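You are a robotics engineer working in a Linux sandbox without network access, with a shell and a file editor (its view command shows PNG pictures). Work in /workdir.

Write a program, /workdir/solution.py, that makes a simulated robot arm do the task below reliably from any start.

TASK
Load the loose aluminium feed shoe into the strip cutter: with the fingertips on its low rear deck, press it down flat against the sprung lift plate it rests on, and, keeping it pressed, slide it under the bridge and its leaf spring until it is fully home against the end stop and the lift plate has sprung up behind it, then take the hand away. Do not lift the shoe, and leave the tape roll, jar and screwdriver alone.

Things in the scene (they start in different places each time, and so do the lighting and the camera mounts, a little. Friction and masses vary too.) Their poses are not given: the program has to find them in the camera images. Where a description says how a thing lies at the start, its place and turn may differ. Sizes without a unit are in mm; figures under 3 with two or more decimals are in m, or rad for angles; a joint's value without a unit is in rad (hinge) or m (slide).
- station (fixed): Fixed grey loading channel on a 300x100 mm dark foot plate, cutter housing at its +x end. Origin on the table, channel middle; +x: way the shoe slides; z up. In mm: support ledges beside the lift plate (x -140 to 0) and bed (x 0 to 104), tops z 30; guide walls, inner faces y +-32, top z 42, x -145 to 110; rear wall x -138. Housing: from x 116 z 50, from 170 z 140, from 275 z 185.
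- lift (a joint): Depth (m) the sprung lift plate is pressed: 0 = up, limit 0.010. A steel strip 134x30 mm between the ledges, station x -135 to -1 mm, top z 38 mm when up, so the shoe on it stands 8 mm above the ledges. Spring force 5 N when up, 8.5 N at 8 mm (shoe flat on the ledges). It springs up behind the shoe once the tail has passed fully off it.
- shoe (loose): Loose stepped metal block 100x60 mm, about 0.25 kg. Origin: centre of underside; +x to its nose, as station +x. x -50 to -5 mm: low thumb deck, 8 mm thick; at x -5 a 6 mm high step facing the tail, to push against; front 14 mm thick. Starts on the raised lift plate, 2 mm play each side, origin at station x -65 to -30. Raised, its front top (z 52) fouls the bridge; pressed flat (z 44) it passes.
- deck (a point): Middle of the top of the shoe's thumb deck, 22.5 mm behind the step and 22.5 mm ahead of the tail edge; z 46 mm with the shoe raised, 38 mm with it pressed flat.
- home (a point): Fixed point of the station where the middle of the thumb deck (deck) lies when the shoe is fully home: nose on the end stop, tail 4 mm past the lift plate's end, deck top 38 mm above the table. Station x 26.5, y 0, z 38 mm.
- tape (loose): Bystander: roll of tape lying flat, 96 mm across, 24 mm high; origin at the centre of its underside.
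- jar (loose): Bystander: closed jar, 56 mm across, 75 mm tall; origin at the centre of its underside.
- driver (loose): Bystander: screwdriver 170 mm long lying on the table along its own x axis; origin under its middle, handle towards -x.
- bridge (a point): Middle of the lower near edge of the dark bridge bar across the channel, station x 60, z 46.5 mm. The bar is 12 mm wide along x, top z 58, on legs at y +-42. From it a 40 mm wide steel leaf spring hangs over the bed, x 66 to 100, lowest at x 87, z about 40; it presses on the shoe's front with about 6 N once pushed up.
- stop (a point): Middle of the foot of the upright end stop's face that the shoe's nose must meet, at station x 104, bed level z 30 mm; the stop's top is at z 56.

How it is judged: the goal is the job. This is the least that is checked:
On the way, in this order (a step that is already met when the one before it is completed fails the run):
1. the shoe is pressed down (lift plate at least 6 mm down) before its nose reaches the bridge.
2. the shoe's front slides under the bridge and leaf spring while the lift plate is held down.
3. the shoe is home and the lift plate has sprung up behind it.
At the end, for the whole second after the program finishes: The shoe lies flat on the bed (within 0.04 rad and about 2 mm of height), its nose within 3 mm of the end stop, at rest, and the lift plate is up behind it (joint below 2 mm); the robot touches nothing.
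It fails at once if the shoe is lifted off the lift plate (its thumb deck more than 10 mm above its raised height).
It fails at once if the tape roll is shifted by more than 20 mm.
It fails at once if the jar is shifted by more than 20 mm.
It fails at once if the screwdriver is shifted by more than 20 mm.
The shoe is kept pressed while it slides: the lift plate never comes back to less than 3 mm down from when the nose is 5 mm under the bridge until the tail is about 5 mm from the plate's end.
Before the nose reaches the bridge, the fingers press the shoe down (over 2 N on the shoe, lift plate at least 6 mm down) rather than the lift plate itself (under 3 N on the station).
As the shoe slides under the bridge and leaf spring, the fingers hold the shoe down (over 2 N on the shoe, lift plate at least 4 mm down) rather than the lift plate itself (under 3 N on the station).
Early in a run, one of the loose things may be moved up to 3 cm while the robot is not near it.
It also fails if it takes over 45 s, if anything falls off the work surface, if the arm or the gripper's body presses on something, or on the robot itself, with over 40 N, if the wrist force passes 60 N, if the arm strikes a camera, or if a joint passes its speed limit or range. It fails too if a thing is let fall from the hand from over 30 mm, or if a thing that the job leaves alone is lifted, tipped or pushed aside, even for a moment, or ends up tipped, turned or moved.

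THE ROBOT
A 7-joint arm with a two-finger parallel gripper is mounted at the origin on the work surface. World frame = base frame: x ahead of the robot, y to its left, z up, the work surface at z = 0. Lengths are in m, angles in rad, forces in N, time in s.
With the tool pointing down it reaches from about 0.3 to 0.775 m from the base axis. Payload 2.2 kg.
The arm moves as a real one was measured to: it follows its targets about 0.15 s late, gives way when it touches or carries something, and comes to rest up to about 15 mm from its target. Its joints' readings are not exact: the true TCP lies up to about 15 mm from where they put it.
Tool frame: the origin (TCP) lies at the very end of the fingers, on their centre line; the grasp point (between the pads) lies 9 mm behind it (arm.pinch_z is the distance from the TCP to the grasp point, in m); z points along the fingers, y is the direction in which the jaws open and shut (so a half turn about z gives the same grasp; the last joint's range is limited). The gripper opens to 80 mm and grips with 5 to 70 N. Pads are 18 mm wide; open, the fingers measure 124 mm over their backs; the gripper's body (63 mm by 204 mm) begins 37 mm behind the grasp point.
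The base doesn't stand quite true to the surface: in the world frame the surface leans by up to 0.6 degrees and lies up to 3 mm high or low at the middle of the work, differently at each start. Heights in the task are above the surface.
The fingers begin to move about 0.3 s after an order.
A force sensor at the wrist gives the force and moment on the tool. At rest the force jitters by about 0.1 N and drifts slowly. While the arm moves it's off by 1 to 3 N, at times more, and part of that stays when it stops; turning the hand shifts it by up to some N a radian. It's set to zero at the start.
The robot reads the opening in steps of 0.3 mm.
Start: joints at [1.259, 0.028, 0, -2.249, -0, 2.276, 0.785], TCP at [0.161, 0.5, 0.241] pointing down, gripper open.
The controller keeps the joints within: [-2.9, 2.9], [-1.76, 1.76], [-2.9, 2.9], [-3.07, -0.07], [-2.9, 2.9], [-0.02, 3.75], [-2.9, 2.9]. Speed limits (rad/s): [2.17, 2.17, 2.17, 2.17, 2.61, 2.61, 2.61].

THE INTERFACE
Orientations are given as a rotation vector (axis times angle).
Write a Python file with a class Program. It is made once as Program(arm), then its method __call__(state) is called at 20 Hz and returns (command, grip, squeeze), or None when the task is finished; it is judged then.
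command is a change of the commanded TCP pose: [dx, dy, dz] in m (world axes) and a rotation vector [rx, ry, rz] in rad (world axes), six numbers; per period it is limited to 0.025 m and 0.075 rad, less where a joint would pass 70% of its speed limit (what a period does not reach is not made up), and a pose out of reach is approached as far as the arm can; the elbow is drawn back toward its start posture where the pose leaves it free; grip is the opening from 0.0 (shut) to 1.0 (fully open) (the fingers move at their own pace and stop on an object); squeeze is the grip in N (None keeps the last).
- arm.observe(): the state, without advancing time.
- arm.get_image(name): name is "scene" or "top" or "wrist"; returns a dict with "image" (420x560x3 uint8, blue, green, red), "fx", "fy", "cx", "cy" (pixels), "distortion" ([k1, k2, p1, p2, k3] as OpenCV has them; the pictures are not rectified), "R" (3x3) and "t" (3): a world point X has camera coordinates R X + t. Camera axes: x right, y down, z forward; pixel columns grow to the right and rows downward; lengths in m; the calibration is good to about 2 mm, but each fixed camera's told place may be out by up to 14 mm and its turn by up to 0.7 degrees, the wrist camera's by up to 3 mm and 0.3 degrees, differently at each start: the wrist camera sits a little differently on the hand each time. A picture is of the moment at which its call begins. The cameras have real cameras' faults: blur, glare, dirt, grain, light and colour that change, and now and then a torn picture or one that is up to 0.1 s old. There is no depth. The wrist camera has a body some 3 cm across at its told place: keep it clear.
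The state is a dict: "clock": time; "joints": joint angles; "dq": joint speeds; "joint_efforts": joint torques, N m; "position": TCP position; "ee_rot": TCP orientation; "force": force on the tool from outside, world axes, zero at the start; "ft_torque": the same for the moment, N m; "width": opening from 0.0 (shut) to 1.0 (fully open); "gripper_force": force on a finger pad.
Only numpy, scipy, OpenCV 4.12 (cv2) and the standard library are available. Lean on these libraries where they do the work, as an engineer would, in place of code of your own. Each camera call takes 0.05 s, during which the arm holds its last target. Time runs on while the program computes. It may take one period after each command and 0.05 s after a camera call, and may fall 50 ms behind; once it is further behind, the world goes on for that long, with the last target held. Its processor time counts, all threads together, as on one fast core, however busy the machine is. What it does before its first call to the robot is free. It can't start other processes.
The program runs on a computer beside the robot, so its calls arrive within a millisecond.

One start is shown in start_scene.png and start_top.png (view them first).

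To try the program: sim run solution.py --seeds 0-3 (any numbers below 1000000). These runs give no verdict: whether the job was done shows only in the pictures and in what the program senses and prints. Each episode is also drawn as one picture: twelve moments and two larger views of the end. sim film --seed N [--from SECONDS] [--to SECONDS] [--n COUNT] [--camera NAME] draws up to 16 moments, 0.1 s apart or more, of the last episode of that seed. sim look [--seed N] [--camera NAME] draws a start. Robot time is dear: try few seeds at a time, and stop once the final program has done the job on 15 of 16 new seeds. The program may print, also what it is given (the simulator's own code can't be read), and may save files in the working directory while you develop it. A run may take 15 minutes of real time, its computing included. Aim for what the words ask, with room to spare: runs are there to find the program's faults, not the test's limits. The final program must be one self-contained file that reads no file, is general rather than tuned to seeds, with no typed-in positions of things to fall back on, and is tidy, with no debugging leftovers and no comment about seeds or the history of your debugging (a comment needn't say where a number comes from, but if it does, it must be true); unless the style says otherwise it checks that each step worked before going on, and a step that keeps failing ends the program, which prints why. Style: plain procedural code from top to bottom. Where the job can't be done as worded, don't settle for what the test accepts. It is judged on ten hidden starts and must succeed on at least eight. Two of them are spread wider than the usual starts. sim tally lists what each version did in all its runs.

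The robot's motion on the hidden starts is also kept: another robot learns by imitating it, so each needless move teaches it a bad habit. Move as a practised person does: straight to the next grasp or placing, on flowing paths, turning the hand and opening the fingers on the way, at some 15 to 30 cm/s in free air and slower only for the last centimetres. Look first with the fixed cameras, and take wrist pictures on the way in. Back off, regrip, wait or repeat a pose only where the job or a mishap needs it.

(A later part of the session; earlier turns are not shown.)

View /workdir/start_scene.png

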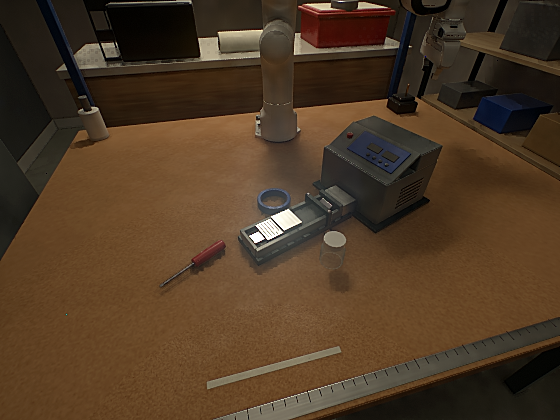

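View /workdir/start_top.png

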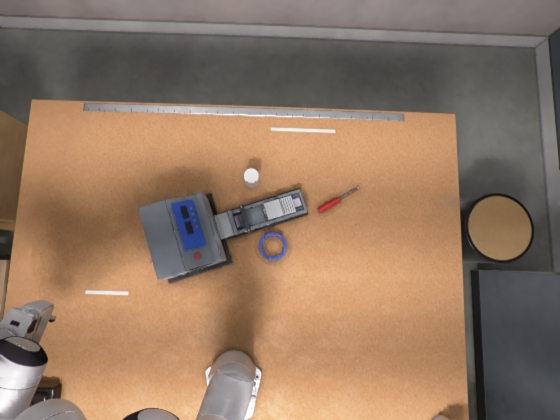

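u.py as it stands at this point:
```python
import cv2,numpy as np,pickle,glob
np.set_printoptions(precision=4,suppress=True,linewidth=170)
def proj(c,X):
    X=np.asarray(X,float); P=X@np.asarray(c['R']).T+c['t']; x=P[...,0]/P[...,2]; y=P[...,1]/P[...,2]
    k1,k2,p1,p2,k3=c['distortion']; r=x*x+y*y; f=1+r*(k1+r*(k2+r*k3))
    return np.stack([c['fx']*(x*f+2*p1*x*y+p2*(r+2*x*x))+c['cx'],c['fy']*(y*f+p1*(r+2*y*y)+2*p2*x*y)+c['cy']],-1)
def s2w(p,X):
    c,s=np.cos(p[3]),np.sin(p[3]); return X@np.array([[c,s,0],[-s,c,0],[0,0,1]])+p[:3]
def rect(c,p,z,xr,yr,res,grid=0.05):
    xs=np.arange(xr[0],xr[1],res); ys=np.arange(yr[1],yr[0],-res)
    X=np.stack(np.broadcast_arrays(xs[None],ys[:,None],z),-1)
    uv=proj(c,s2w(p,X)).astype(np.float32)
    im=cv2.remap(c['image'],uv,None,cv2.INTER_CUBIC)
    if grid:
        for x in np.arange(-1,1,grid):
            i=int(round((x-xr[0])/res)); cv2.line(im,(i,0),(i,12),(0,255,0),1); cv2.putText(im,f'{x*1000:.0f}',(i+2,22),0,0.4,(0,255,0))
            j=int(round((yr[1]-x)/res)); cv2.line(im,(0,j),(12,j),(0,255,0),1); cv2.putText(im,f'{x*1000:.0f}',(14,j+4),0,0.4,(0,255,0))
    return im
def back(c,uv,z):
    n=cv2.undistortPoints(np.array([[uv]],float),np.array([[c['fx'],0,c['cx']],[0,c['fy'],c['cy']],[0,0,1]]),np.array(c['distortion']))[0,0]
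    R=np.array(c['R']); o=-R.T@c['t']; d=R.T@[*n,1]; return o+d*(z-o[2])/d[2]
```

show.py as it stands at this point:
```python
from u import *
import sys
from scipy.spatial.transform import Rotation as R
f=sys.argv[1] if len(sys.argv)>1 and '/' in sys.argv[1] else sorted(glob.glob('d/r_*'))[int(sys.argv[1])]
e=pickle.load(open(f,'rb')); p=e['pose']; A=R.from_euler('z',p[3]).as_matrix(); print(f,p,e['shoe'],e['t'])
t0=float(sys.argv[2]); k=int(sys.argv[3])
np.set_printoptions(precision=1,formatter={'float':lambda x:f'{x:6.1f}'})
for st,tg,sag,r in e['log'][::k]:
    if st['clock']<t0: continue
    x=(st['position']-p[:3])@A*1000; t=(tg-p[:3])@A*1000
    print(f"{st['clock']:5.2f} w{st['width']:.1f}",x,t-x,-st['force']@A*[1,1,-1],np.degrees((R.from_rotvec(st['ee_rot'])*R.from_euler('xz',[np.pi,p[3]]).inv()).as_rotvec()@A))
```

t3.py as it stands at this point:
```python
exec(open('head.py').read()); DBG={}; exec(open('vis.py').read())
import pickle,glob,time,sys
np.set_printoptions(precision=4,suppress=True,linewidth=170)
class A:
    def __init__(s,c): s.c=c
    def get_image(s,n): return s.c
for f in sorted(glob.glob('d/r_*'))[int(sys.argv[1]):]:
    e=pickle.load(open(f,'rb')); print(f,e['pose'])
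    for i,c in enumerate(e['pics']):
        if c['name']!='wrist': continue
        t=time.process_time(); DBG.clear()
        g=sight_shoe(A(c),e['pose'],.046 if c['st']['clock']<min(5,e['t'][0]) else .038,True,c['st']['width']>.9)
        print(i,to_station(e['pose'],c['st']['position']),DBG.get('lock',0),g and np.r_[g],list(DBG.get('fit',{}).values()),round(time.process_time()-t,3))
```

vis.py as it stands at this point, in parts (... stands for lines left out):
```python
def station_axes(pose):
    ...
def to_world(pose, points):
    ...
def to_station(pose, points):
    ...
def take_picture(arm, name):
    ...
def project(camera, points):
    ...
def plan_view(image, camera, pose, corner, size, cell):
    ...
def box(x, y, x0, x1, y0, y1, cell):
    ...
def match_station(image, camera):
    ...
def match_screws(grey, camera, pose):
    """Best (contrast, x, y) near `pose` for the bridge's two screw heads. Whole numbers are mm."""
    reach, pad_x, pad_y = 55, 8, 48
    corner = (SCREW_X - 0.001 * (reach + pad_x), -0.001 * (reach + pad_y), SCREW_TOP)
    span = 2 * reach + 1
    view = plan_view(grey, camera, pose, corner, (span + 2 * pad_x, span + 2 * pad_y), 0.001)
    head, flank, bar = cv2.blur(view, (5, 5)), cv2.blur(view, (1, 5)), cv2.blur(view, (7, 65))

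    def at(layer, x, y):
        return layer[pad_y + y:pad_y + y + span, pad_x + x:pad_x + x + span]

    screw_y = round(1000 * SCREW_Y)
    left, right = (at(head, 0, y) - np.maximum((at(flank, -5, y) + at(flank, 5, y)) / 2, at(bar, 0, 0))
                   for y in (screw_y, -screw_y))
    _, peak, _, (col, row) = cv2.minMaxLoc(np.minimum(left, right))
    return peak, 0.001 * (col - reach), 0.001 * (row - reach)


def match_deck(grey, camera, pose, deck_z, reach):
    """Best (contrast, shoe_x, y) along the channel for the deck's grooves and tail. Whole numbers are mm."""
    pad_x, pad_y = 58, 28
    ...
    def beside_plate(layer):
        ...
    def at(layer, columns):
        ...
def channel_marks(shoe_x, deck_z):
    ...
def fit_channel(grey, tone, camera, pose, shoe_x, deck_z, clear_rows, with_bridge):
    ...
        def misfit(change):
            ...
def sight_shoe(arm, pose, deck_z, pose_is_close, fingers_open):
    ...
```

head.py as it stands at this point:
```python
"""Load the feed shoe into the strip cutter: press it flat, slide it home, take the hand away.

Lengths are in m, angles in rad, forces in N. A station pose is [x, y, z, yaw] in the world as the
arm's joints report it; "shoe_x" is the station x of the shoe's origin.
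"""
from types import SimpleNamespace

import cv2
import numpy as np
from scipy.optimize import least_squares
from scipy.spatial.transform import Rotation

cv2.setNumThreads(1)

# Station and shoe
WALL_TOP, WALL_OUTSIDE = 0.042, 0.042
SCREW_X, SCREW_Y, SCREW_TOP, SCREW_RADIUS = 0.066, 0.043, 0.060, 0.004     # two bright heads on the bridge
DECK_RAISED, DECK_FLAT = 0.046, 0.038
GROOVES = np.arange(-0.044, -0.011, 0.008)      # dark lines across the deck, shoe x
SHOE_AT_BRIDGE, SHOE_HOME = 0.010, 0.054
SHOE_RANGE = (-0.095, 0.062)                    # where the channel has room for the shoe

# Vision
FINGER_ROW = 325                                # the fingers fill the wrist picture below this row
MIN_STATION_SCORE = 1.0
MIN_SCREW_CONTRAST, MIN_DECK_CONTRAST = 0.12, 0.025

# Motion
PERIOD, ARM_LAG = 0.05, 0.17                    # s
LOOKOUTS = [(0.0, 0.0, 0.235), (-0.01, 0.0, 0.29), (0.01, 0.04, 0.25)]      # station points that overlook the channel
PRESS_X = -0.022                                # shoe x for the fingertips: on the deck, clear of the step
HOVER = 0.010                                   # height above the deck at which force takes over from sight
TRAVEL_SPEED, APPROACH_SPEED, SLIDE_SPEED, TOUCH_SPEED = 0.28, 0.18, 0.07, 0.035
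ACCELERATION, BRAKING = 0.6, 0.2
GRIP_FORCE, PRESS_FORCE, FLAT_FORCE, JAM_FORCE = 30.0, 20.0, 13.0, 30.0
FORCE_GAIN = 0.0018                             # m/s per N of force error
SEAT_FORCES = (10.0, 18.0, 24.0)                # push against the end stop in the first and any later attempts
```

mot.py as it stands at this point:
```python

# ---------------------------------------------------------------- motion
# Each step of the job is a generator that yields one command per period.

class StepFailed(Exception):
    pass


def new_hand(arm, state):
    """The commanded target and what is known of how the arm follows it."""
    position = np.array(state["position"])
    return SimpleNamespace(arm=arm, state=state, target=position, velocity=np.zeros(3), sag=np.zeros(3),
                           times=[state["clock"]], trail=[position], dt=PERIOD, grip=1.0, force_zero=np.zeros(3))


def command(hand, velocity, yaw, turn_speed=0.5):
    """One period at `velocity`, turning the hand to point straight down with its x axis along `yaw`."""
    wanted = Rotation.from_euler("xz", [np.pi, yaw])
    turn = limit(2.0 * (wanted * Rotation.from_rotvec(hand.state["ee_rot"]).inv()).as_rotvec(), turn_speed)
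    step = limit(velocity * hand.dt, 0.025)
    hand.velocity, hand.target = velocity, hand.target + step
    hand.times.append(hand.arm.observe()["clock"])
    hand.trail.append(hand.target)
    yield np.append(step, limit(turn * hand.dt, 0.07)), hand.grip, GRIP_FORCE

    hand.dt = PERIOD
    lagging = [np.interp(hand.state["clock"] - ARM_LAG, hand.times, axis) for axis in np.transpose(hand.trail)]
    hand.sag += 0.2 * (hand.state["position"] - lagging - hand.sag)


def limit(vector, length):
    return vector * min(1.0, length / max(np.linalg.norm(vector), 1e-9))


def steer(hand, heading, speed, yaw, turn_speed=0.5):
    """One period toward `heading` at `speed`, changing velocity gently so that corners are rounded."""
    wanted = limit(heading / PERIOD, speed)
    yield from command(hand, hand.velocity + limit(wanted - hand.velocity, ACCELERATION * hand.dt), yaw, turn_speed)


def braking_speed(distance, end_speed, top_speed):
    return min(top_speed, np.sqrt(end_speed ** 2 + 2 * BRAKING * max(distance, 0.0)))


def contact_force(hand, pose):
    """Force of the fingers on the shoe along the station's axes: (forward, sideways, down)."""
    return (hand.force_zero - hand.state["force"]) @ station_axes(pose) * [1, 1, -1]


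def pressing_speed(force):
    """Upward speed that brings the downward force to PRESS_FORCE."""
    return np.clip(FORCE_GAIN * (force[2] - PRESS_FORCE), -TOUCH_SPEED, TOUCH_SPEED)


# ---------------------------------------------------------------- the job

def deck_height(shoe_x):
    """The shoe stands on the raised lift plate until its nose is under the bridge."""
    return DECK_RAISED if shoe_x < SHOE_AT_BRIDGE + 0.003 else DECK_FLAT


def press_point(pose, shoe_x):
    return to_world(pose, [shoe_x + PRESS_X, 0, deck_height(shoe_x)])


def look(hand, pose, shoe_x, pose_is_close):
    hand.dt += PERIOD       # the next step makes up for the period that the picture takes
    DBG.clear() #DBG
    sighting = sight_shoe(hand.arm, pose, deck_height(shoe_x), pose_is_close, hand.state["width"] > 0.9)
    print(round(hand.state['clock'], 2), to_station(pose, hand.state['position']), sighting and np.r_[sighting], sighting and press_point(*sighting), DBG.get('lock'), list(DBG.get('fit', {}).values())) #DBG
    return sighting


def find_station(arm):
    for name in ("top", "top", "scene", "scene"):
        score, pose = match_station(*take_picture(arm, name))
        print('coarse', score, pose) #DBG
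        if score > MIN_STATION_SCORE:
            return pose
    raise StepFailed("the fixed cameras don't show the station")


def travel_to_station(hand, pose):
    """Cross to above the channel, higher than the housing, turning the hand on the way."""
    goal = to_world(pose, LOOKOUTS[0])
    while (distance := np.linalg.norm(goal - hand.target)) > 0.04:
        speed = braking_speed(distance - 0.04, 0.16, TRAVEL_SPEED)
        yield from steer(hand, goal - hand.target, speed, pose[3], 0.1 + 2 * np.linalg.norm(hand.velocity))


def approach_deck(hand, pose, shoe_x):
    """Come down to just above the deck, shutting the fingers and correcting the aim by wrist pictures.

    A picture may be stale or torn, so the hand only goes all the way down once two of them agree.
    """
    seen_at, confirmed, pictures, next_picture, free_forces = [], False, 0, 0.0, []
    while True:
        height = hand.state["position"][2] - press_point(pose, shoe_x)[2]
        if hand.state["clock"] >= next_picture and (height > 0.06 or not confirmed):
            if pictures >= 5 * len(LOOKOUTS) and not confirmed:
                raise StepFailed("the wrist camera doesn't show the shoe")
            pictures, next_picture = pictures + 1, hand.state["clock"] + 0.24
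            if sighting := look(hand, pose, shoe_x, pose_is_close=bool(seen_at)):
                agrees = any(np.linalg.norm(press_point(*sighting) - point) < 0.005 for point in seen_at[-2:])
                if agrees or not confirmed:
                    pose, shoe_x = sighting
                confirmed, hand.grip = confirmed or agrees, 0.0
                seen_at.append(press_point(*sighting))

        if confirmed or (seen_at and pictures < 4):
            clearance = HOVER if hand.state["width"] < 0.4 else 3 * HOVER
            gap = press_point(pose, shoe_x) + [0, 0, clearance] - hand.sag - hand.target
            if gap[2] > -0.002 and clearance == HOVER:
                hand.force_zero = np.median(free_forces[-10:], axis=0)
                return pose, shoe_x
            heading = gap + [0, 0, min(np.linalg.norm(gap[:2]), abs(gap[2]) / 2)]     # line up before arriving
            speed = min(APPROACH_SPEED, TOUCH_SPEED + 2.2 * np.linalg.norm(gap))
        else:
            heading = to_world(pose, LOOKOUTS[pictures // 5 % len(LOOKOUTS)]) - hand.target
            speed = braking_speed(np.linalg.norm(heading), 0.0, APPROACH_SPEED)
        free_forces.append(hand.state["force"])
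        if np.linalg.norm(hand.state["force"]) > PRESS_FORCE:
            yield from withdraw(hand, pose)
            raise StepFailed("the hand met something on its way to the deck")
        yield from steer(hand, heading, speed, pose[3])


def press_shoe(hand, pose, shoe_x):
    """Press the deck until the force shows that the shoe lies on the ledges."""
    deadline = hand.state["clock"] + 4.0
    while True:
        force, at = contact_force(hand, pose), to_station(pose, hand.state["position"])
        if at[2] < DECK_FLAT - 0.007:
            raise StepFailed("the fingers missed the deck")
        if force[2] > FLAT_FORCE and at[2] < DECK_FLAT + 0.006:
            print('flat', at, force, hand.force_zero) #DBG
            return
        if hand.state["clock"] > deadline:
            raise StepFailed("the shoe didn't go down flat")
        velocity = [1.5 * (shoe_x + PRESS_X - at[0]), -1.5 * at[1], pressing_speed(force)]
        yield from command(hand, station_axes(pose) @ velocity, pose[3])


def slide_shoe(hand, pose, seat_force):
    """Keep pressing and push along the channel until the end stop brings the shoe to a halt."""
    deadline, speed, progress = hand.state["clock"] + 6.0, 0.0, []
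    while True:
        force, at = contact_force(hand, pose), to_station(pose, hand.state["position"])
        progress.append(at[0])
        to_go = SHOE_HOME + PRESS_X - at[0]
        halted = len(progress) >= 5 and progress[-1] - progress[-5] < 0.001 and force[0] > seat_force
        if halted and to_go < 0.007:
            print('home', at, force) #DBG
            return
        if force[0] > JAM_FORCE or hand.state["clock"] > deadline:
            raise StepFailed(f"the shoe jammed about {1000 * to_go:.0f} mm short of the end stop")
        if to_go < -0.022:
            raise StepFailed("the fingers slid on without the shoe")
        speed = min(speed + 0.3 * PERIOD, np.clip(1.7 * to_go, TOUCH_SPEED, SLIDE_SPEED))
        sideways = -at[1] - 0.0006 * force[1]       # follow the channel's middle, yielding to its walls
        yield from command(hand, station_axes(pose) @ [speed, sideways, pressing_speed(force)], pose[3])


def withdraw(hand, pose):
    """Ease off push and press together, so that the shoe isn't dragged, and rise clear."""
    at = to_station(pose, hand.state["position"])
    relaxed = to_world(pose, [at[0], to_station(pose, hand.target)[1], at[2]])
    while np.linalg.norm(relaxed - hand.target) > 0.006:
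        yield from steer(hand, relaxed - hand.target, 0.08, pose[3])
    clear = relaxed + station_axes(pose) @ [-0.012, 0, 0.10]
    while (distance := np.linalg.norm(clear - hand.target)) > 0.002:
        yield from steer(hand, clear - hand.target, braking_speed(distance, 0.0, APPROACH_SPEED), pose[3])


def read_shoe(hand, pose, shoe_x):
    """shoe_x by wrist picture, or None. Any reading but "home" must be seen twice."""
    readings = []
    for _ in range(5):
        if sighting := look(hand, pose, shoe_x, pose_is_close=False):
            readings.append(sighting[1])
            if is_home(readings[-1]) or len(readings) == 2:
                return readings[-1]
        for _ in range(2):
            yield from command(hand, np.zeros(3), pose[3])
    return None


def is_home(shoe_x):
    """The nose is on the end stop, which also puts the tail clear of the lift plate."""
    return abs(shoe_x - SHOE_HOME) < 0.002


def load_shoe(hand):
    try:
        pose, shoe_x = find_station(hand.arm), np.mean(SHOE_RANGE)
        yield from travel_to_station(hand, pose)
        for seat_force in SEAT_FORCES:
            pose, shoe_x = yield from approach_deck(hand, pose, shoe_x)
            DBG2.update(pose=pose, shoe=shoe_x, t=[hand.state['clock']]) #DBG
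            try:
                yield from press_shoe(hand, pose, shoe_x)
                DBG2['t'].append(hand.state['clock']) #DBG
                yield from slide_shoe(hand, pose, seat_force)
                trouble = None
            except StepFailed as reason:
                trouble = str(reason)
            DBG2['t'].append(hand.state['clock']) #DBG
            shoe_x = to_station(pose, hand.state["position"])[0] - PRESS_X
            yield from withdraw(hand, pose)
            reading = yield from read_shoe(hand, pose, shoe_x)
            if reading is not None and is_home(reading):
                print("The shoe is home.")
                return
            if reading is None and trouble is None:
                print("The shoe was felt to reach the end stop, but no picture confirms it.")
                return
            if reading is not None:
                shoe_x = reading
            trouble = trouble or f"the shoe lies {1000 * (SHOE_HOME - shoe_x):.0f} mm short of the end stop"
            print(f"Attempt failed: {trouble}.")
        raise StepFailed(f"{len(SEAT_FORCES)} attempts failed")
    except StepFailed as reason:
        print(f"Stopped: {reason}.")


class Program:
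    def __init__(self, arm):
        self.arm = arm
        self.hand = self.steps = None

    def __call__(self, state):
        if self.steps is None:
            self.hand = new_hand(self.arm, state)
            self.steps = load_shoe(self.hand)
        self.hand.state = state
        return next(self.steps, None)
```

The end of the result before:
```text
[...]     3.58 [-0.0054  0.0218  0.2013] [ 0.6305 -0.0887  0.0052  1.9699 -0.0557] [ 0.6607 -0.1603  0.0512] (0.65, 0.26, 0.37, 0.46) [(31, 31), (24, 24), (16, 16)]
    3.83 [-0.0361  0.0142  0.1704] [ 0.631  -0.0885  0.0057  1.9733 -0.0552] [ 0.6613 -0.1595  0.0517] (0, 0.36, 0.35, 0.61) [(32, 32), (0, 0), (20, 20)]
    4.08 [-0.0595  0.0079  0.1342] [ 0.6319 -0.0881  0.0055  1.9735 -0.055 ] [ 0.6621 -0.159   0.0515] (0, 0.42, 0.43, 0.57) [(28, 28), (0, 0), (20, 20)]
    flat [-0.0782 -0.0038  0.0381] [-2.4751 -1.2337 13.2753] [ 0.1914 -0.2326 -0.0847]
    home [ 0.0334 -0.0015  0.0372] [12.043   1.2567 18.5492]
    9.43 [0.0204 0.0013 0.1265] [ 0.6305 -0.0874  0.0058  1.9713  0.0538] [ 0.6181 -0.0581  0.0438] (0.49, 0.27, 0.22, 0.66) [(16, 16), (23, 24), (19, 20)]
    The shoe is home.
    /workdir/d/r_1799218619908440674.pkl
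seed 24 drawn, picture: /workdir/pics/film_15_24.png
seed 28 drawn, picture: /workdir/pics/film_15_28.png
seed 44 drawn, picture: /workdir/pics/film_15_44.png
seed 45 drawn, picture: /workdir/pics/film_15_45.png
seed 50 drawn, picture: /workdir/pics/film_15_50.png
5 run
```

```bash
cd /workdir; python3 -c "
from u import *
a=pickle.load(open('d/r_1799218609413546915.pkl','rb'));b=pickle.load(open('d/r_1799218607983128025.pkl','rb'));c=pickle.load(open('d/r_1799218608557548143.pkl','rb'))
cv2.imwrite('m.png',np.vstack([np.hstack([e['pics'][i]['image'] for e in (a,b,c)]) for i in (2,6)]))"; python3 show.py d/r_1799218606836977921.pkl 0 3
```

View /workdir/m.png

View /workdir/pics/film_15_44.png

```text
d/r_1799218606836977921.pkl [0.4666 0.0473 0.0051 1.9751] -0.056905908922395484 [3.9167, 4.7667, 7.3167]
 0.00 w1.0 [ 536.1  103.0  234.6] [  -1.5   -0.3   -0.0] [   0.0    0.0   -0.0] [   0.1    0.2  -41.0]
 0.37 w1.0 [ 536.1  103.0  234.6] [ -14.7   -3.0   -0.1] [   0.1    0.0   -0.0] [   0.1    0.2  -41.0]
 0.52 w1.0 [ 532.3  101.1  233.0] [ -37.4   -6.3    1.2] [  -0.8   -0.8    0.8] [   0.1    0.4  -40.5]
 0.67 w1.0 [ 511.7   92.7  229.0] [ -55.6   -5.6    4.9] [  -0.8   -0.7    0.0] [   0.4    1.0  -38.2]
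 0.82 w1.0 [ 474.8   81.9  228.1] [ -59.9   -3.1    5.4] [   0.3    1.1   -0.3] [   0.9    1.4  -34.4]
 0.97 w1.0 [ 430.1   73.3  229.6] [ -56.3   -2.8    3.5] [   1.0    0.4    0.9] [   1.4    1.4  -29.4]
 1.12 w1.0 [ 386.9   66.5  230.8] [ -54.3   -4.3    2.0] [  -0.4   -0.3    0.8] [   1.6    1.0  -23.9]
 1.27 w1.0 [ 344.9   59.6  230.6] [ -53.4   -5.6    1.8] [   1.6   -1.2   -0.9] [   1.4    0.4  -18.3]
 1.42 w1.0 [ 302.8   52.0  230.4] [ -52.6   -6.2    1.7] [   1.8    1.1    0.6] [   1.2   -0.1  -12.7]
 1.57 w1.0 [ 261.0   44.5  230.4] [ -51.9   -7.0    1.3] [  -0.2   -0.2    0.1] [   0.9   -0.5   -7.4]
 1.72 w1.0 [ 219.5   37.5  230.7] [ -51.6   -8.3    0.7] [   1.0   -1.2    0.2] [   0.5   -0.8   -3.3]
 1.87 w1.0 [ 178.4   30.9  230.6] [ -50.0   -9.6    0.4] [  -0.3   -0.4   -0.4] [   0.1   -1.0   -0.5]
 2.02 w1.0 [ 138.9   26.9  230.0] [ -45.5  -12.6    0.7] [   0.2   -0.1   -1.4] [  -0.4   -1.2    1.1]
 2.17 w1.0 [ 103.9   23.1  232.5] [ -40.9  -14.8   -2.0] [   0.5   -0.2   -0.2] [  -0.9   -1.4    1.9]
 2.32 w1.0 [  73.0   17.8  234.0] [ -35.9  -14.7   -3.8] [  -0.7   -0.7    0.0] [  -1.2   -1.0    2.3]
 2.52 w1.0 [  39.1   10.5  232.8] [ -32.4  -10.4  -18.2] [  -0.5    1.1    0.7] [  -0.9    0.2    2.6]
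 2.72 w1.0 [   9.0    8.8  219.2] [ -30.4  -10.5  -27.0] [   1.6   -0.5   -0.3] [  -0.1    0.5    2.0]
 2.87 w0.9 [ -10.5    8.0  202.6] [ -36.3  -11.8  -35.9] [  -0.6    0.8    0.6] [   0.2    0.4    1.3]
 3.07 w0.6 [ -36.4    6.2  178.2] [ -25.2  -11.5  -34.0] [  -0.3   -0.2    0.1] [   0.4    0.1    0.6]
 3.27 w0.4 [ -58.8    5.0  150.0] [ -16.1  -12.3  -38.6] [   0.5   -0.7   -0.1] [   0.4    0.0    0.2]
 3.47 w0.1 [ -70.8    2.3  116.9] [  -9.9  -11.0  -36.5] [   0.5   -0.1   -0.9] [   0.4   -0.1    0.1]
 3.62 w0.0 [ -75.2    0.4   92.1] [  -7.4   -9.6  -26.5] [  -0.3   -0.1    0.1] [   0.5   -0.0    0.1]
 3.77 w0.0 [ -78.2   -1.2   70.7] [  -5.2   -7.9  -15.1] [  -0.1   -0.3   -1.2] [   0.6    0.1    0.2]
 3.92 w0.0 [ -80.4   -2.7   58.1] [  -2.8   -5.4   -8.6] [   0.1   -0.1   -0.2] [   0.5    0.1    0.2]
 4.07 w0.0 [ -81.1   -2.9   51.5] [  -1.7   -4.5   -7.3] [   0.4    0.2   -0.4] [   0.3    0.0    0.1]
 4.22 w0.0 [ -80.6   -3.0   47.5] [  -1.7   -3.8   -8.5] [   0.3   -0.2    0.0] [   0.1   -0.2    0.0]
 4.37 w0.0 [ -80.1   -3.0   43.1] [  -1.9   -3.2   -9.2] [   0.1   -0.4    2.0] [  -0.1   -0.3   -0.1]
 4.52 w0.0 [ -80.2   -3.0   39.7] [  -1.6   -2.5  -10.3] [   0.3   -0.5    3.7] [  -0.3   -0.3   -0.2]
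 4.67 w0.0 [ -80.2   -3.0   36.6] [  -1.3   -1.8  -11.4] [   0.9   -0.8    4.7] [  -0.5   -0.4   -0.3]
 4.82 w0.0 [ -80.3   -3.5   36.0] [   1.2   -0.5  -12.4] [  -1.0   -4.1   16.4] [  -0.7   -0.4   -0.3]
 4.97 w0.0 [ -80.2   -3.6   36.0] [   9.8    0.6  -12.9] [   0.4   -4.6   17.8] [  -0.7   -0.4    0.1]
 5.12 w0.0 [ -78.6   -4.9   35.9] [  18.7    2.7  -13.6] [   3.6   -2.0   17.9] [  -0.8   -0.2    0.9]
 5.27 w0.0 [ -73.7   -5.5   35.7] [  24.3    4.5  -13.3] [   5.7   -3.3   20.0] [  -0.8    0.1    1.1]
 5.42 w0.0 [ -63.5   -5.4   35.6] [  24.7    5.4  -13.4] [   5.0   -3.0   18.6] [  -0.7    0.1    0.9]
 5.57 w0.0 [ -51.3   -5.2   35.4] [  22.9    6.3  -13.5] [   5.0   -2.4   18.5] [  -0.5    0.0    0.7]
 5.72 w0.0 [ -40.2   -5.1   35.2] [  22.3    7.1  -13.5] [   4.4   -1.7   19.0] [  -0.4    0.1    0.6]
 5.87 w0.0 [ -29.8   -4.8   35.0] [  22.4    7.6  -13.5] [   5.0   -0.1   18.6] [  -0.3    0.1    0.4]
 6.02 w0.0 [ -19.2   -4.4   34.8] [  22.3    7.9  -13.7] [   4.5   -1.1   18.5] [  -0.2    0.1    0.3]
 6.17 w0.0 [  -8.4   -4.0   34.7] [  22.0    8.2  -13.8] [   4.5   -0.9   18.9] [  -0.2    0.1    0.1]
 6.32 w0.0 [   2.2   -3.7   34.5] [  19.8    8.5  -13.9] [   5.8   -0.8   19.0] [  -0.1    0.1   -0.0]
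 6.47 w0.0 [   9.0   -3.5   34.4] [  19.3    8.9  -14.1] [   9.1   -0.2   18.2] [  -0.3    0.2   -0.1]
 6.62 w0.0 [  11.4   -3.2   34.3] [  22.4    9.1  -14.4] [   9.8   -0.0   18.5] [  -0.3    0.4   -0.3]
 6.77 w0.0 [  17.9   -3.0   34.3] [  21.1    9.4  -14.4] [   9.0   -0.3   19.1] [  -0.2    0.3   -0.3]
 6.92 w0.0 [  25.2   -2.9   34.2] [  19.0    9.7  -14.3] [   7.0   -0.0   19.2] [  -0.2    0.1   -0.2]
 7.07 w0.0 [  31.7   -2.5   34.1] [  17.8    9.7  -14.4] [   7.0    0.5   18.8] [  -0.1   -0.0   -0.1]
 7.22 w0.0 [  34.3   -2.5   34.0] [  20.5    9.9  -14.8] [  10.8    0.5   18.4] [  -0.2    0.1   -0.2]
 7.37 w0.0 [  34.4   -2.5   34.0] [  21.5   10.2  -13.2] [  14.5    0.1   19.0] [  -0.3    0.3   -0.2]
 7.52 w0.0 [  34.5   -2.5   34.0] [  12.2   10.2   -7.5] [  16.6    0.8   16.4] [  -0.3    0.4   -0.2]
 7.67 w0.0 [  34.2   -2.5   34.1] [   2.2   10.1   -1.4] [   8.3    4.4    9.0] [  -0.3    0.4   -0.2]
 7.82 w0.0 [  33.8   -2.6   34.3] [  -4.7   10.1   13.1] [   0.4    2.8    4.3] [  -0.3    0.4   -0.3]
 7.97 w0.0 [  31.2   -0.2   35.7] [  -4.6    7.7   36.7] [  -0.1   -0.4   -1.0] [   0.2    0.2   -0.4]
 8.12 w0.0 [  25.5   -0.8   51.2] [  -0.4    8.3   43.1] [   0.2   -0.4   -1.6] [   0.4   -0.0   -0.5]
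 8.27 w0.0 [  24.0   -4.0   79.9] [  -0.1   11.5   31.7] [   1.0    0.3    0.0] [   0.2   -0.3   -0.2]
 8.42 w0.0 [  24.0   -2.8  103.6] [  -1.0   10.3   20.6] [  -0.2   -0.3    0.2] [   0.1   -0.5    0.2]
 8.57 w0.0 [  23.4   -0.4  117.9] [  -0.9    7.9   14.0] [  -0.3   -0.5   -0.2] [   0.1   -0.5    0.5]
```

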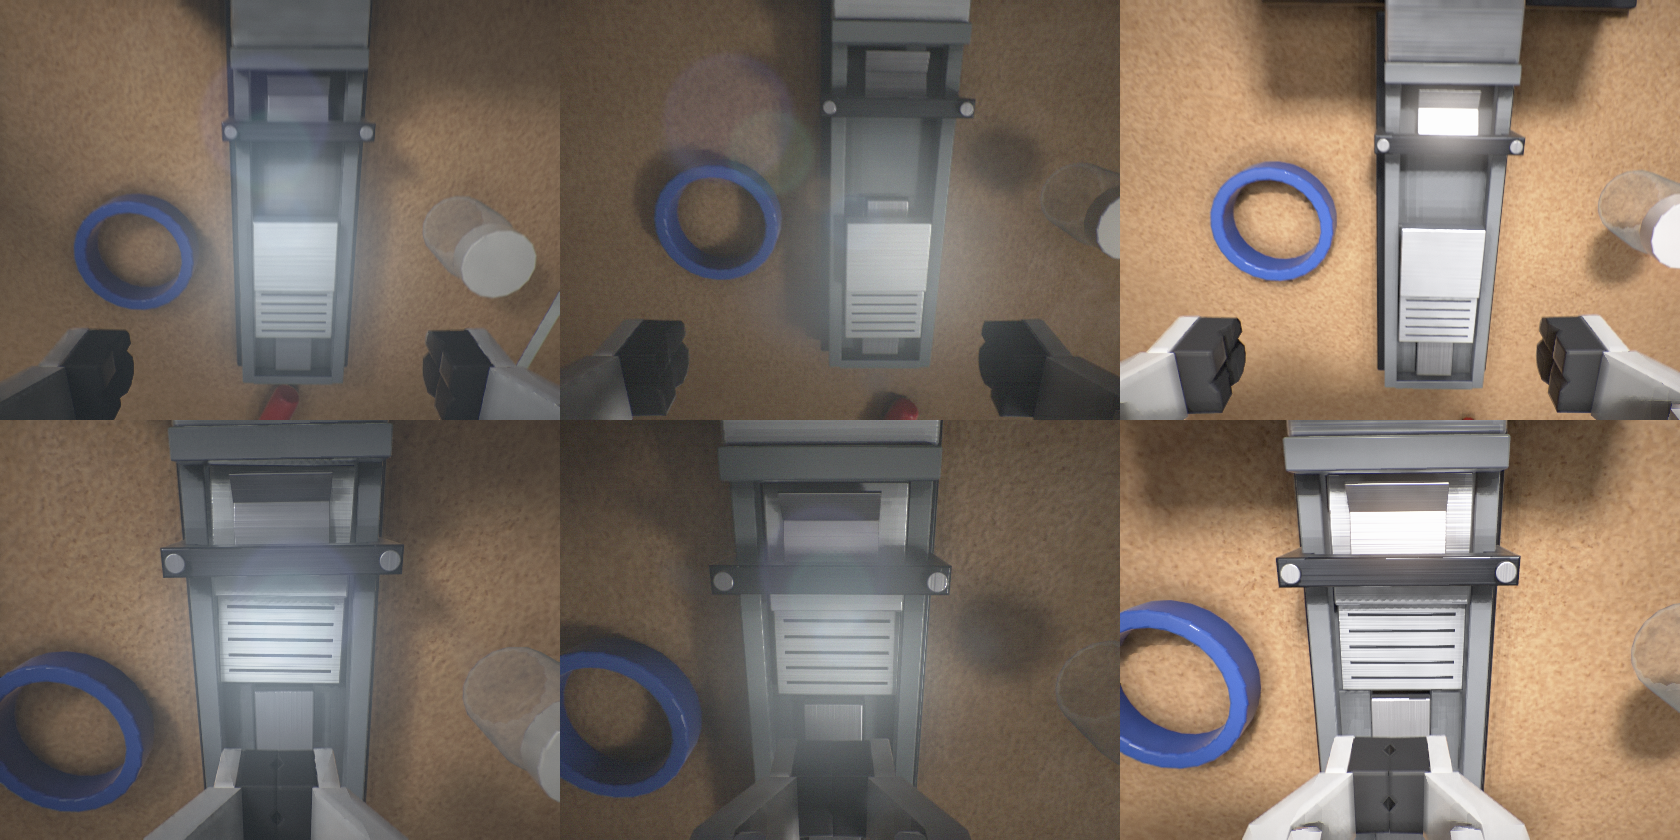

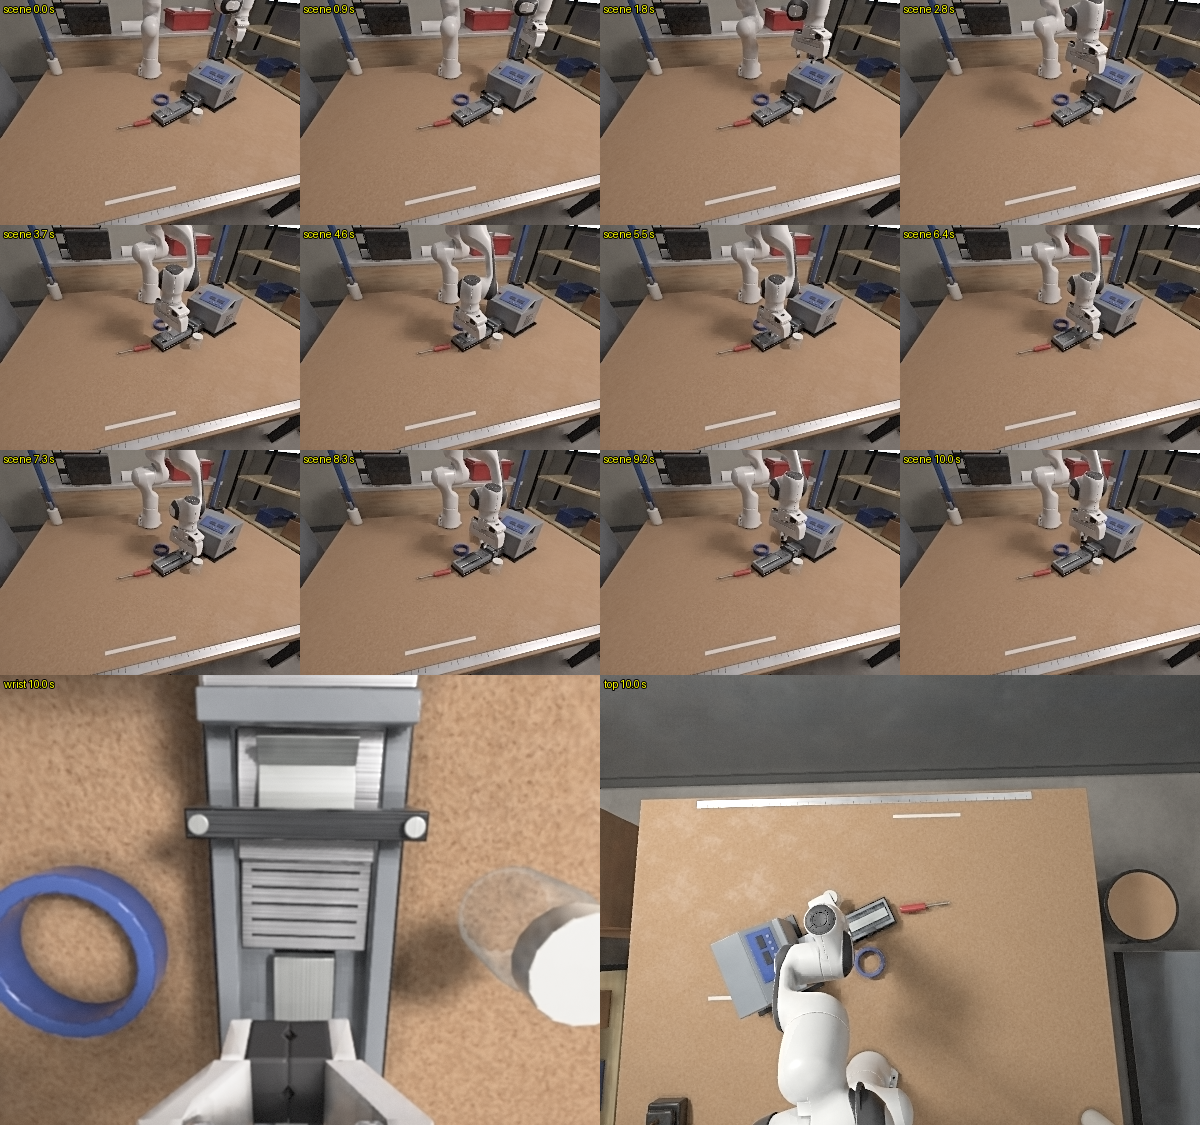

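```bash
cd /workdir; python3 - <<'E'
s=open('vis.py').read()
s=s.replace("cv2.blur(view, (7, 65))","cv2.blur(view, (7, 11))")
s=s.replace('''    screw_y = round(1000 * SCREW_Y)
    left, right = (at(head, 0, y) - np.maximum((at(flank, -5, y) + at(flank, 5, y)) / 2, at(bar, 0, 0))
                   for y in (screw_y, -screw_y))
    _, peak, _, (col, row) = cv2.minMaxLoc(np.minimum(left, right))
''','''    contrasts = []
    for side in (-1, 1):
        y = side * round(1000 * SCREW_Y)
        around = np.maximum((at(flank, -5, y) + at(flank, 5, y)) / 2, at(bar, 0, y - 12 * side))
        contrasts.append(at(head, 0, y) - around)
    _, peak, _, (col, row) = cv2.minMaxLoc(np.minimum(*contrasts))
''')
open('vis.py','w').write(s)
h=open('head.py').read().replace('= 0.12, 0.025','= 0.08, 0.02').replace('MIN_STATION_SCORE = 1.0','MIN_STATION_SCORE = 0.9')
open('head.py','w').write(h)
m=open('mot.py').read()
i=m.index('def approach_deck'); j=m.index('def press_shoe')
m=m[:i]+'''def approach_deck(hand, pose, shoe_x):
    """Come down to just above the deck, shutting the fingers and correcting the aim by wrist pictures.

    A picture may be stale or torn, so the hand only goes all the way down once two of them agree.
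    Returns the station's pose and shoe_x.
    """
    seen_at, confirmed, pictures, next_picture, free_forces = [], False, 0, 0.0, []
    deadline = hand.state["clock"] + 8.0
    while hand.state["clock"] < deadline:
        offset = hand.state["position"] - press_point(pose, shoe_x)
        if hand.state["clock"] >= next_picture and (offset[2] > 0.06 or not confirmed):
            pictures, next_picture = pictures + 1, hand.state["clock"] + 0.24
            if sighting := look(hand, pose, shoe_x, pose_is_close=bool(seen_at)):
                agrees = any(np.linalg.norm(press_point(*sighting) - point) < 0.005 for point in seen_at[-2:])
                if agrees or not confirmed:
                    pose, shoe_x = sighting
                confirmed, hand.grip = confirmed or agrees, 0.0
                seen_at.append(press_point(*sighting))

        if confirmed or (seen_at and pictures < 4):
            nearly_shut = hand.state["width"] < 0.4
            hover = press_point(pose, shoe_x) + [0, 0, HOVER if nearly_shut else 3 * HOVER]
            gap = hover - hand.sag - hand.target
            if confirmed and nearly_shut and gap[2] > -0.002 and np.linalg.norm(offset[:2]) < 0.007:
                hand.force_zero = np.median(free_forces[-10:], axis=0)
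                return pose, shoe_x
            heading = gap + [0, 0, min(np.linalg.norm(gap[:2]), abs(gap[2]) / 2)]     # line up before arriving
            speed = min(APPROACH_SPEED, TOUCH_SPEED + 2.2 * np.linalg.norm(gap))
        else:
            heading = to_world(pose, LOOKOUTS[pictures // 5 % len(LOOKOUTS)]) - hand.target
            speed = braking_speed(np.linalg.norm(heading), 0.0, APPROACH_SPEED)
        free_forces.append(hand.state["force"])
        if np.linalg.norm(hand.state["force"]) > PRESS_FORCE:
            yield from withdraw(hand, pose)
            raise StepFailed("the hand met something on its way to the deck")
        yield from steer(hand, heading, speed, pose[3])
    raise StepFailed("the hand can't get over the deck" if confirmed else "the wrist camera doesn't show the shoe")


'''+m[j:]
m=m.replace("from the","from the")
open('mot.py','w').write(m)
E
python3 t3.py -5 | cut -c1-150; python3 t4.py
for s in $(seq 60 107); do sim look --seed $s --camera top; done | awk '{print $2}' > l.txt; cat > t5.py <<'E'
exec(open('head.py').read()); DBG={}; exec(open('vis.py').read())
from u import rect,pickle,glob
class A:
    def __init__(s,c): s.c=c
    def get_image(s,n): return s.c
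c0=pickle.load(open(sorted(glob.glob('d/st_*'))[0],'rb'))['top']; out=[];R=[]
for i,f in enumerate(open('l.txt')):
    c=dict(c0,image=cv2.imread(f.strip())); m,p=match_station(*take_picture(A(c),'')); R.append([m,*p])
    out.append(cv2.putText(rect(c,p,.04,(-.2,.4),(-.2,.15),.002,0),f'{60+i} {m:.2f}',(3,14),0,.5,(0,255,0),2))
print(np.min(R,0),np.max(R,0)); print([(60+i,round(r[1],2),round(r[2],2),round(r[4],2)) for i,r in enumerate(R) if np.hypot(r[1],r[2])>.68 or r[1]<.48])
cv2.imwrite('m.png',np.vstack([np.hstack(out[i*6:i*6+6]) for i in range(8)]))
E
python3 t5.py
```

View /workdir/m.png

```text
d/r_1799218606836977921.pkl [0.4666 0.0473 0.0051 1.9751]
1 [0.0635 0.0159 0.234 ] (0, 0.17, 0.16, 0.38) [ 0.4648  0.0465  0.0067  1.9741 -0.0571] [(38, 38), (0, 0), (20, 20)] 0.096
2 [0.025  0.009  0.2284] (0.64, 0.24, 0.16, 0.46) [ 0.4654  0.0466  0.0051  1.9748 -0.0587] [(38, 38), (21, 24), (20, 20)] 0.056
3 [-0.0105  0.008   0.2026] (0.62, 0.32, 0.17, 0.46) [ 0.4657  0.047   0.0038  1.974  -0.0591] [(33, 33), (24, 24), (20, 20)] 0.059
4 [-0.0423  0.0055  0.1717] (0, 0.38, 0.15, 0.49) [ 0.466   0.047   0.0047  1.9763 -0.0577] [(34, 34), (0, 0), (20, 20)] 0.08
5 [-0.0654  0.0033  0.1348] (0, 0.4, 0.34, 0.41) [ 0.4667  0.0473  0.005   1.9745 -0.0569] [(28, 28), (0, 0), (20, 20)] 0.05
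6 [0.0229 0.0003 0.1242] (0.74, 0.31, 0.23, 0.31) [0.4655 0.0488 0.0034 1.9761 0.0536] [(16, 16), (24, 24), (20, 20)] 0.063
d/r_1799218607983128025.pkl [0.5205 0.0533 0.0061 1.1341]
1 [0.031  0.0723 0.2319] (0.23, 0.13, 0.17, 0.35) [ 0.5206  0.0534  0.0072  1.1197 -0.0618] [(35, 38), (24, 24), (20, 20)] 0.062
2 [0.0138 0.0383 0.2264] (0.49, 0.13, 0.19, 0.4) [ 0.5207  0.0533  0.007   1.1248 -0.0618] [(38, 38), (24, 24), (20, 20)] 0.071
3 [-0.0183  0.0217  0.2043] (0.55, 0.14, 0.18, 0.34) [ 0.5209  0.053   0.0064  1.1302 -0.062 ] [(35, 35), (24, 24), (20, 20)] 0.06
4 [-0.0478  0.0105  0.1727] (0, 0.2, 0.19, 0.41) [ 0.5208  0.0531  0.0057  1.1303 -0.0619] [(34, 34), (0, 0), (20, 20)] 0.051
5 [-0.0704  0.0048  0.1352] (0, 0.23, 0.21, 0.42) [ 0.5204  0.0533  0.0061  1.1346 -0.0609] [(30, 30), (0, 0), (20, 20)] 0.051
6 [ 0.0294 -0.0041  0.129 ] (0.24, 0.11, 0.21, 0.3) [0.5208 0.0546 0.0075 1.1322 0.0551] [(14, 14), (24, 24), (20, 20)] 0.062
7 [ 0.0285 -0.0038  0.1354] (0.49, 0.33, 0.15, 0.66) [0.5207 0.0546 0.0075 1.1322 0.055 ] [(16, 16), (24, 24), (20, 20)] 0.062
d/r_1799218608557548143.pkl [ 0.584  -0.0754  0.007   1.556 ]
1 [0.0713 0.0563 0.2304] (0.48, 0.16, 0.17, 0.6) [ 0.5814 -0.0747  0.0085  1.5521 -0.0429] [(38, 38), (19, 24), (20, 20)] 0.055
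2 [0.0388 0.0336 0.2258] (0.65, 0.19, 0.2, 0.53) [ 0.5823 -0.0757  0.0069  1.5544 -0.0439] [(38, 38), (23, 24), (20, 20)] 0.058
3 [0.004  0.0255 0.2003] (0.74, 0.23, 0.18, 0.5) [ 0.5829 -0.0756  0.0066  1.5582 -0.0444] [(30, 30), (24, 24), (20, 20)] 0.063
4 [-0.0266  0.0173  0.1712] (0.77, 0.24, 0.26, 0.48) [ 0.5833 -0.0754  0.0069  1.5564 -0.0441] [(32, 32), (24, 24), (20, 20)] 0.05
5 [-0.05    0.0087  0.1342] (0, 0.39, 0.24, 0.45) [ 0.584  -0.0754  0.007   1.5559 -0.0435] [(29, 29), (0, 0), (20, 20)] 0.034
6 [ 0.0251 -0.0006  0.1268] (0.77, 0.34, 0.23, 0.46) [ 0.5839 -0.0744  0.0073  1.562   0.0546] [(16, 16), (24, 24), (20, 20)] 0.037
d/r_1799218609413546915.pkl [ 0.6077 -0.1398  0.0084  1.832 ]
1 [0.0677 0.0246 0.2299] (0.38, 0.14, 0.17, 0.43) [ 0.6058 -0.1396  0.0083  1.8291 -0.0464] [(38, 38), (23, 24), (20, 20)] 0.035
2 [0.0309 0.0109 0.224 ] (0.3, 0.11, 0.18, 0.33) [ 0.6062 -0.1402  0.0073  1.8291 -0.0471] [(38, 38), (24, 24), (20, 20)] 0.035
3 [-0.0037  0.0094  0.1965] (0.35, 0.15, 0.21, 0.45) [ 0.6065 -0.1398  0.0072  1.8316 -0.0474] [(30, 30), (24, 24), (20, 20)] 0.036
4 [-0.0327  0.0079  0.165 ] (0.42, 0.16, 0.21, 0.51) [ 0.607  -0.14    0.0074  1.8293 -0.0466] [(32, 32), (13, 14), (20, 20)] 0.036
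5 [-0.0546  0.0043  0.1259] (0, 0.22, 0.29, 0.53) [ 0.6076 -0.1398  0.0085  1.8321 -0.0456] [(26, 26), (0, 0), (20, 20)] 0.03
6 [0.0212 0.0012 0.1277] (0.25, 0.11, 0.29, 0.42) [ 0.6067 -0.1388  0.0076  1.831   0.0534] [(16, 16), (24, 24), (20, 20)] 0.037
7 [0.0211 0.0014 0.1331] (0.26, 0.12, 0.25, 0.4) [ 0.6068 -0.1389  0.0077  1.8307  0.0535] [(17, 17), (24, 24), (20, 20)] 0.037
8 [0.0211 0.0014 0.1339] (0.25, 0.12, 0.25, 0.4) [ 0.6067 -0.1389  0.0075  1.8314  0.0534] [(18, 18), (24, 24), (17, 20)] 0.038
9 [0.0211 0.0014 0.1339] (0.25, 0.12, 0.25, 0.39) [ 0.6068 -0.1389  0.0075  1.8313  0.0533] [(18, 18), (24, 24), (20, 20)] 0.036
10 [0.0211 0.0015 0.1339] (0.24, 0.12, 0.25, 0.39) [ 0.6068 -0.139   0.0075  1.8312  0.0534] [(18, 18), (24, 24), (19, 20)] 0.036
d/r_1799218619908440674.pkl [ 0.6319 -0.0881  0.0055  1.9735]
1 [0.0654 0.0428 0.2326] (0.42, 0.14, 0.28, 0.43) [ 0.6292 -0.089   0.0056  1.97   -0.0547] [(38, 38), (21, 24), (20, 20)] 0.034
2 [0.0286 0.0319 0.2271] (0.66, 0.24, 0.32, 0.45) [ 0.6298 -0.0892  0.005   1.9702 -0.0556] [(38, 38), (24, 24), (20, 20)] 0.035
3 [-0.0056  0.0241  0.2006] (0.61, 0.26, 0.34, 0.53) [ 0.6304 -0.0888  0.0054  1.97   -0.0555] [(31, 31), (23, 24), (16, 16)] 0.037
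4 [-0.0361  0.0159  0.1701] (0, 0.36, 0.37, 0.62) [ 0.6311 -0.0885  0.0058  1.9728 -0.0552] [(32, 32), (0, 0), (20, 20)] 0.047
5 [-0.0595  0.0088  0.1345] (0, 0.38, 0.51, 0.53) [ 0.6318 -0.0882  0.0055  1.9741 -0.055 ] [(28, 28), (0, 0), (20, 20)] 0.047
6 [0.0204 0.0013 0.1265] (0.51, 0.27, 0.21, 0.66) [ 0.6305 -0.0875  0.006   1.9698  0.0539] [(16, 16), (23, 24), (20, 20)] 0.037
none 57 none 0 >3mm 0 max 0.5
noise 57 none 7 >3mm 1 max 3.6
blur 57 none 5 >3mm 0 max 1.8
bright 57 none 21 >3mm 0 max 1.0
glare 57 none 14 >3mm 0 max 1.2
dirt 57 none 1 >3mm 0 max 0.8
tear 57 none 28 >3mm 17 max 15.5
cast 57 none 0 >3mm 0 max 0.7
[ 1.4624  0.45   -0.22    0.      0.    ] [1.8602 0.68   0.79   0.     2.0071]
[(64, np.float64(0.68), np.float64(-0.14), np.float64(1.4)), (72, np.float64(0.65), np.float64(0.79), np.float64(0.0)), (73, np.float64(0.66), np.float64(-0.18), np.float64(2.01)), (75, np.float64(0.45), np.float64(-0.13), np.float64(1.75)), (96, np.float64(0.47), np.float64(0.11), np.float64(1.57))]
```

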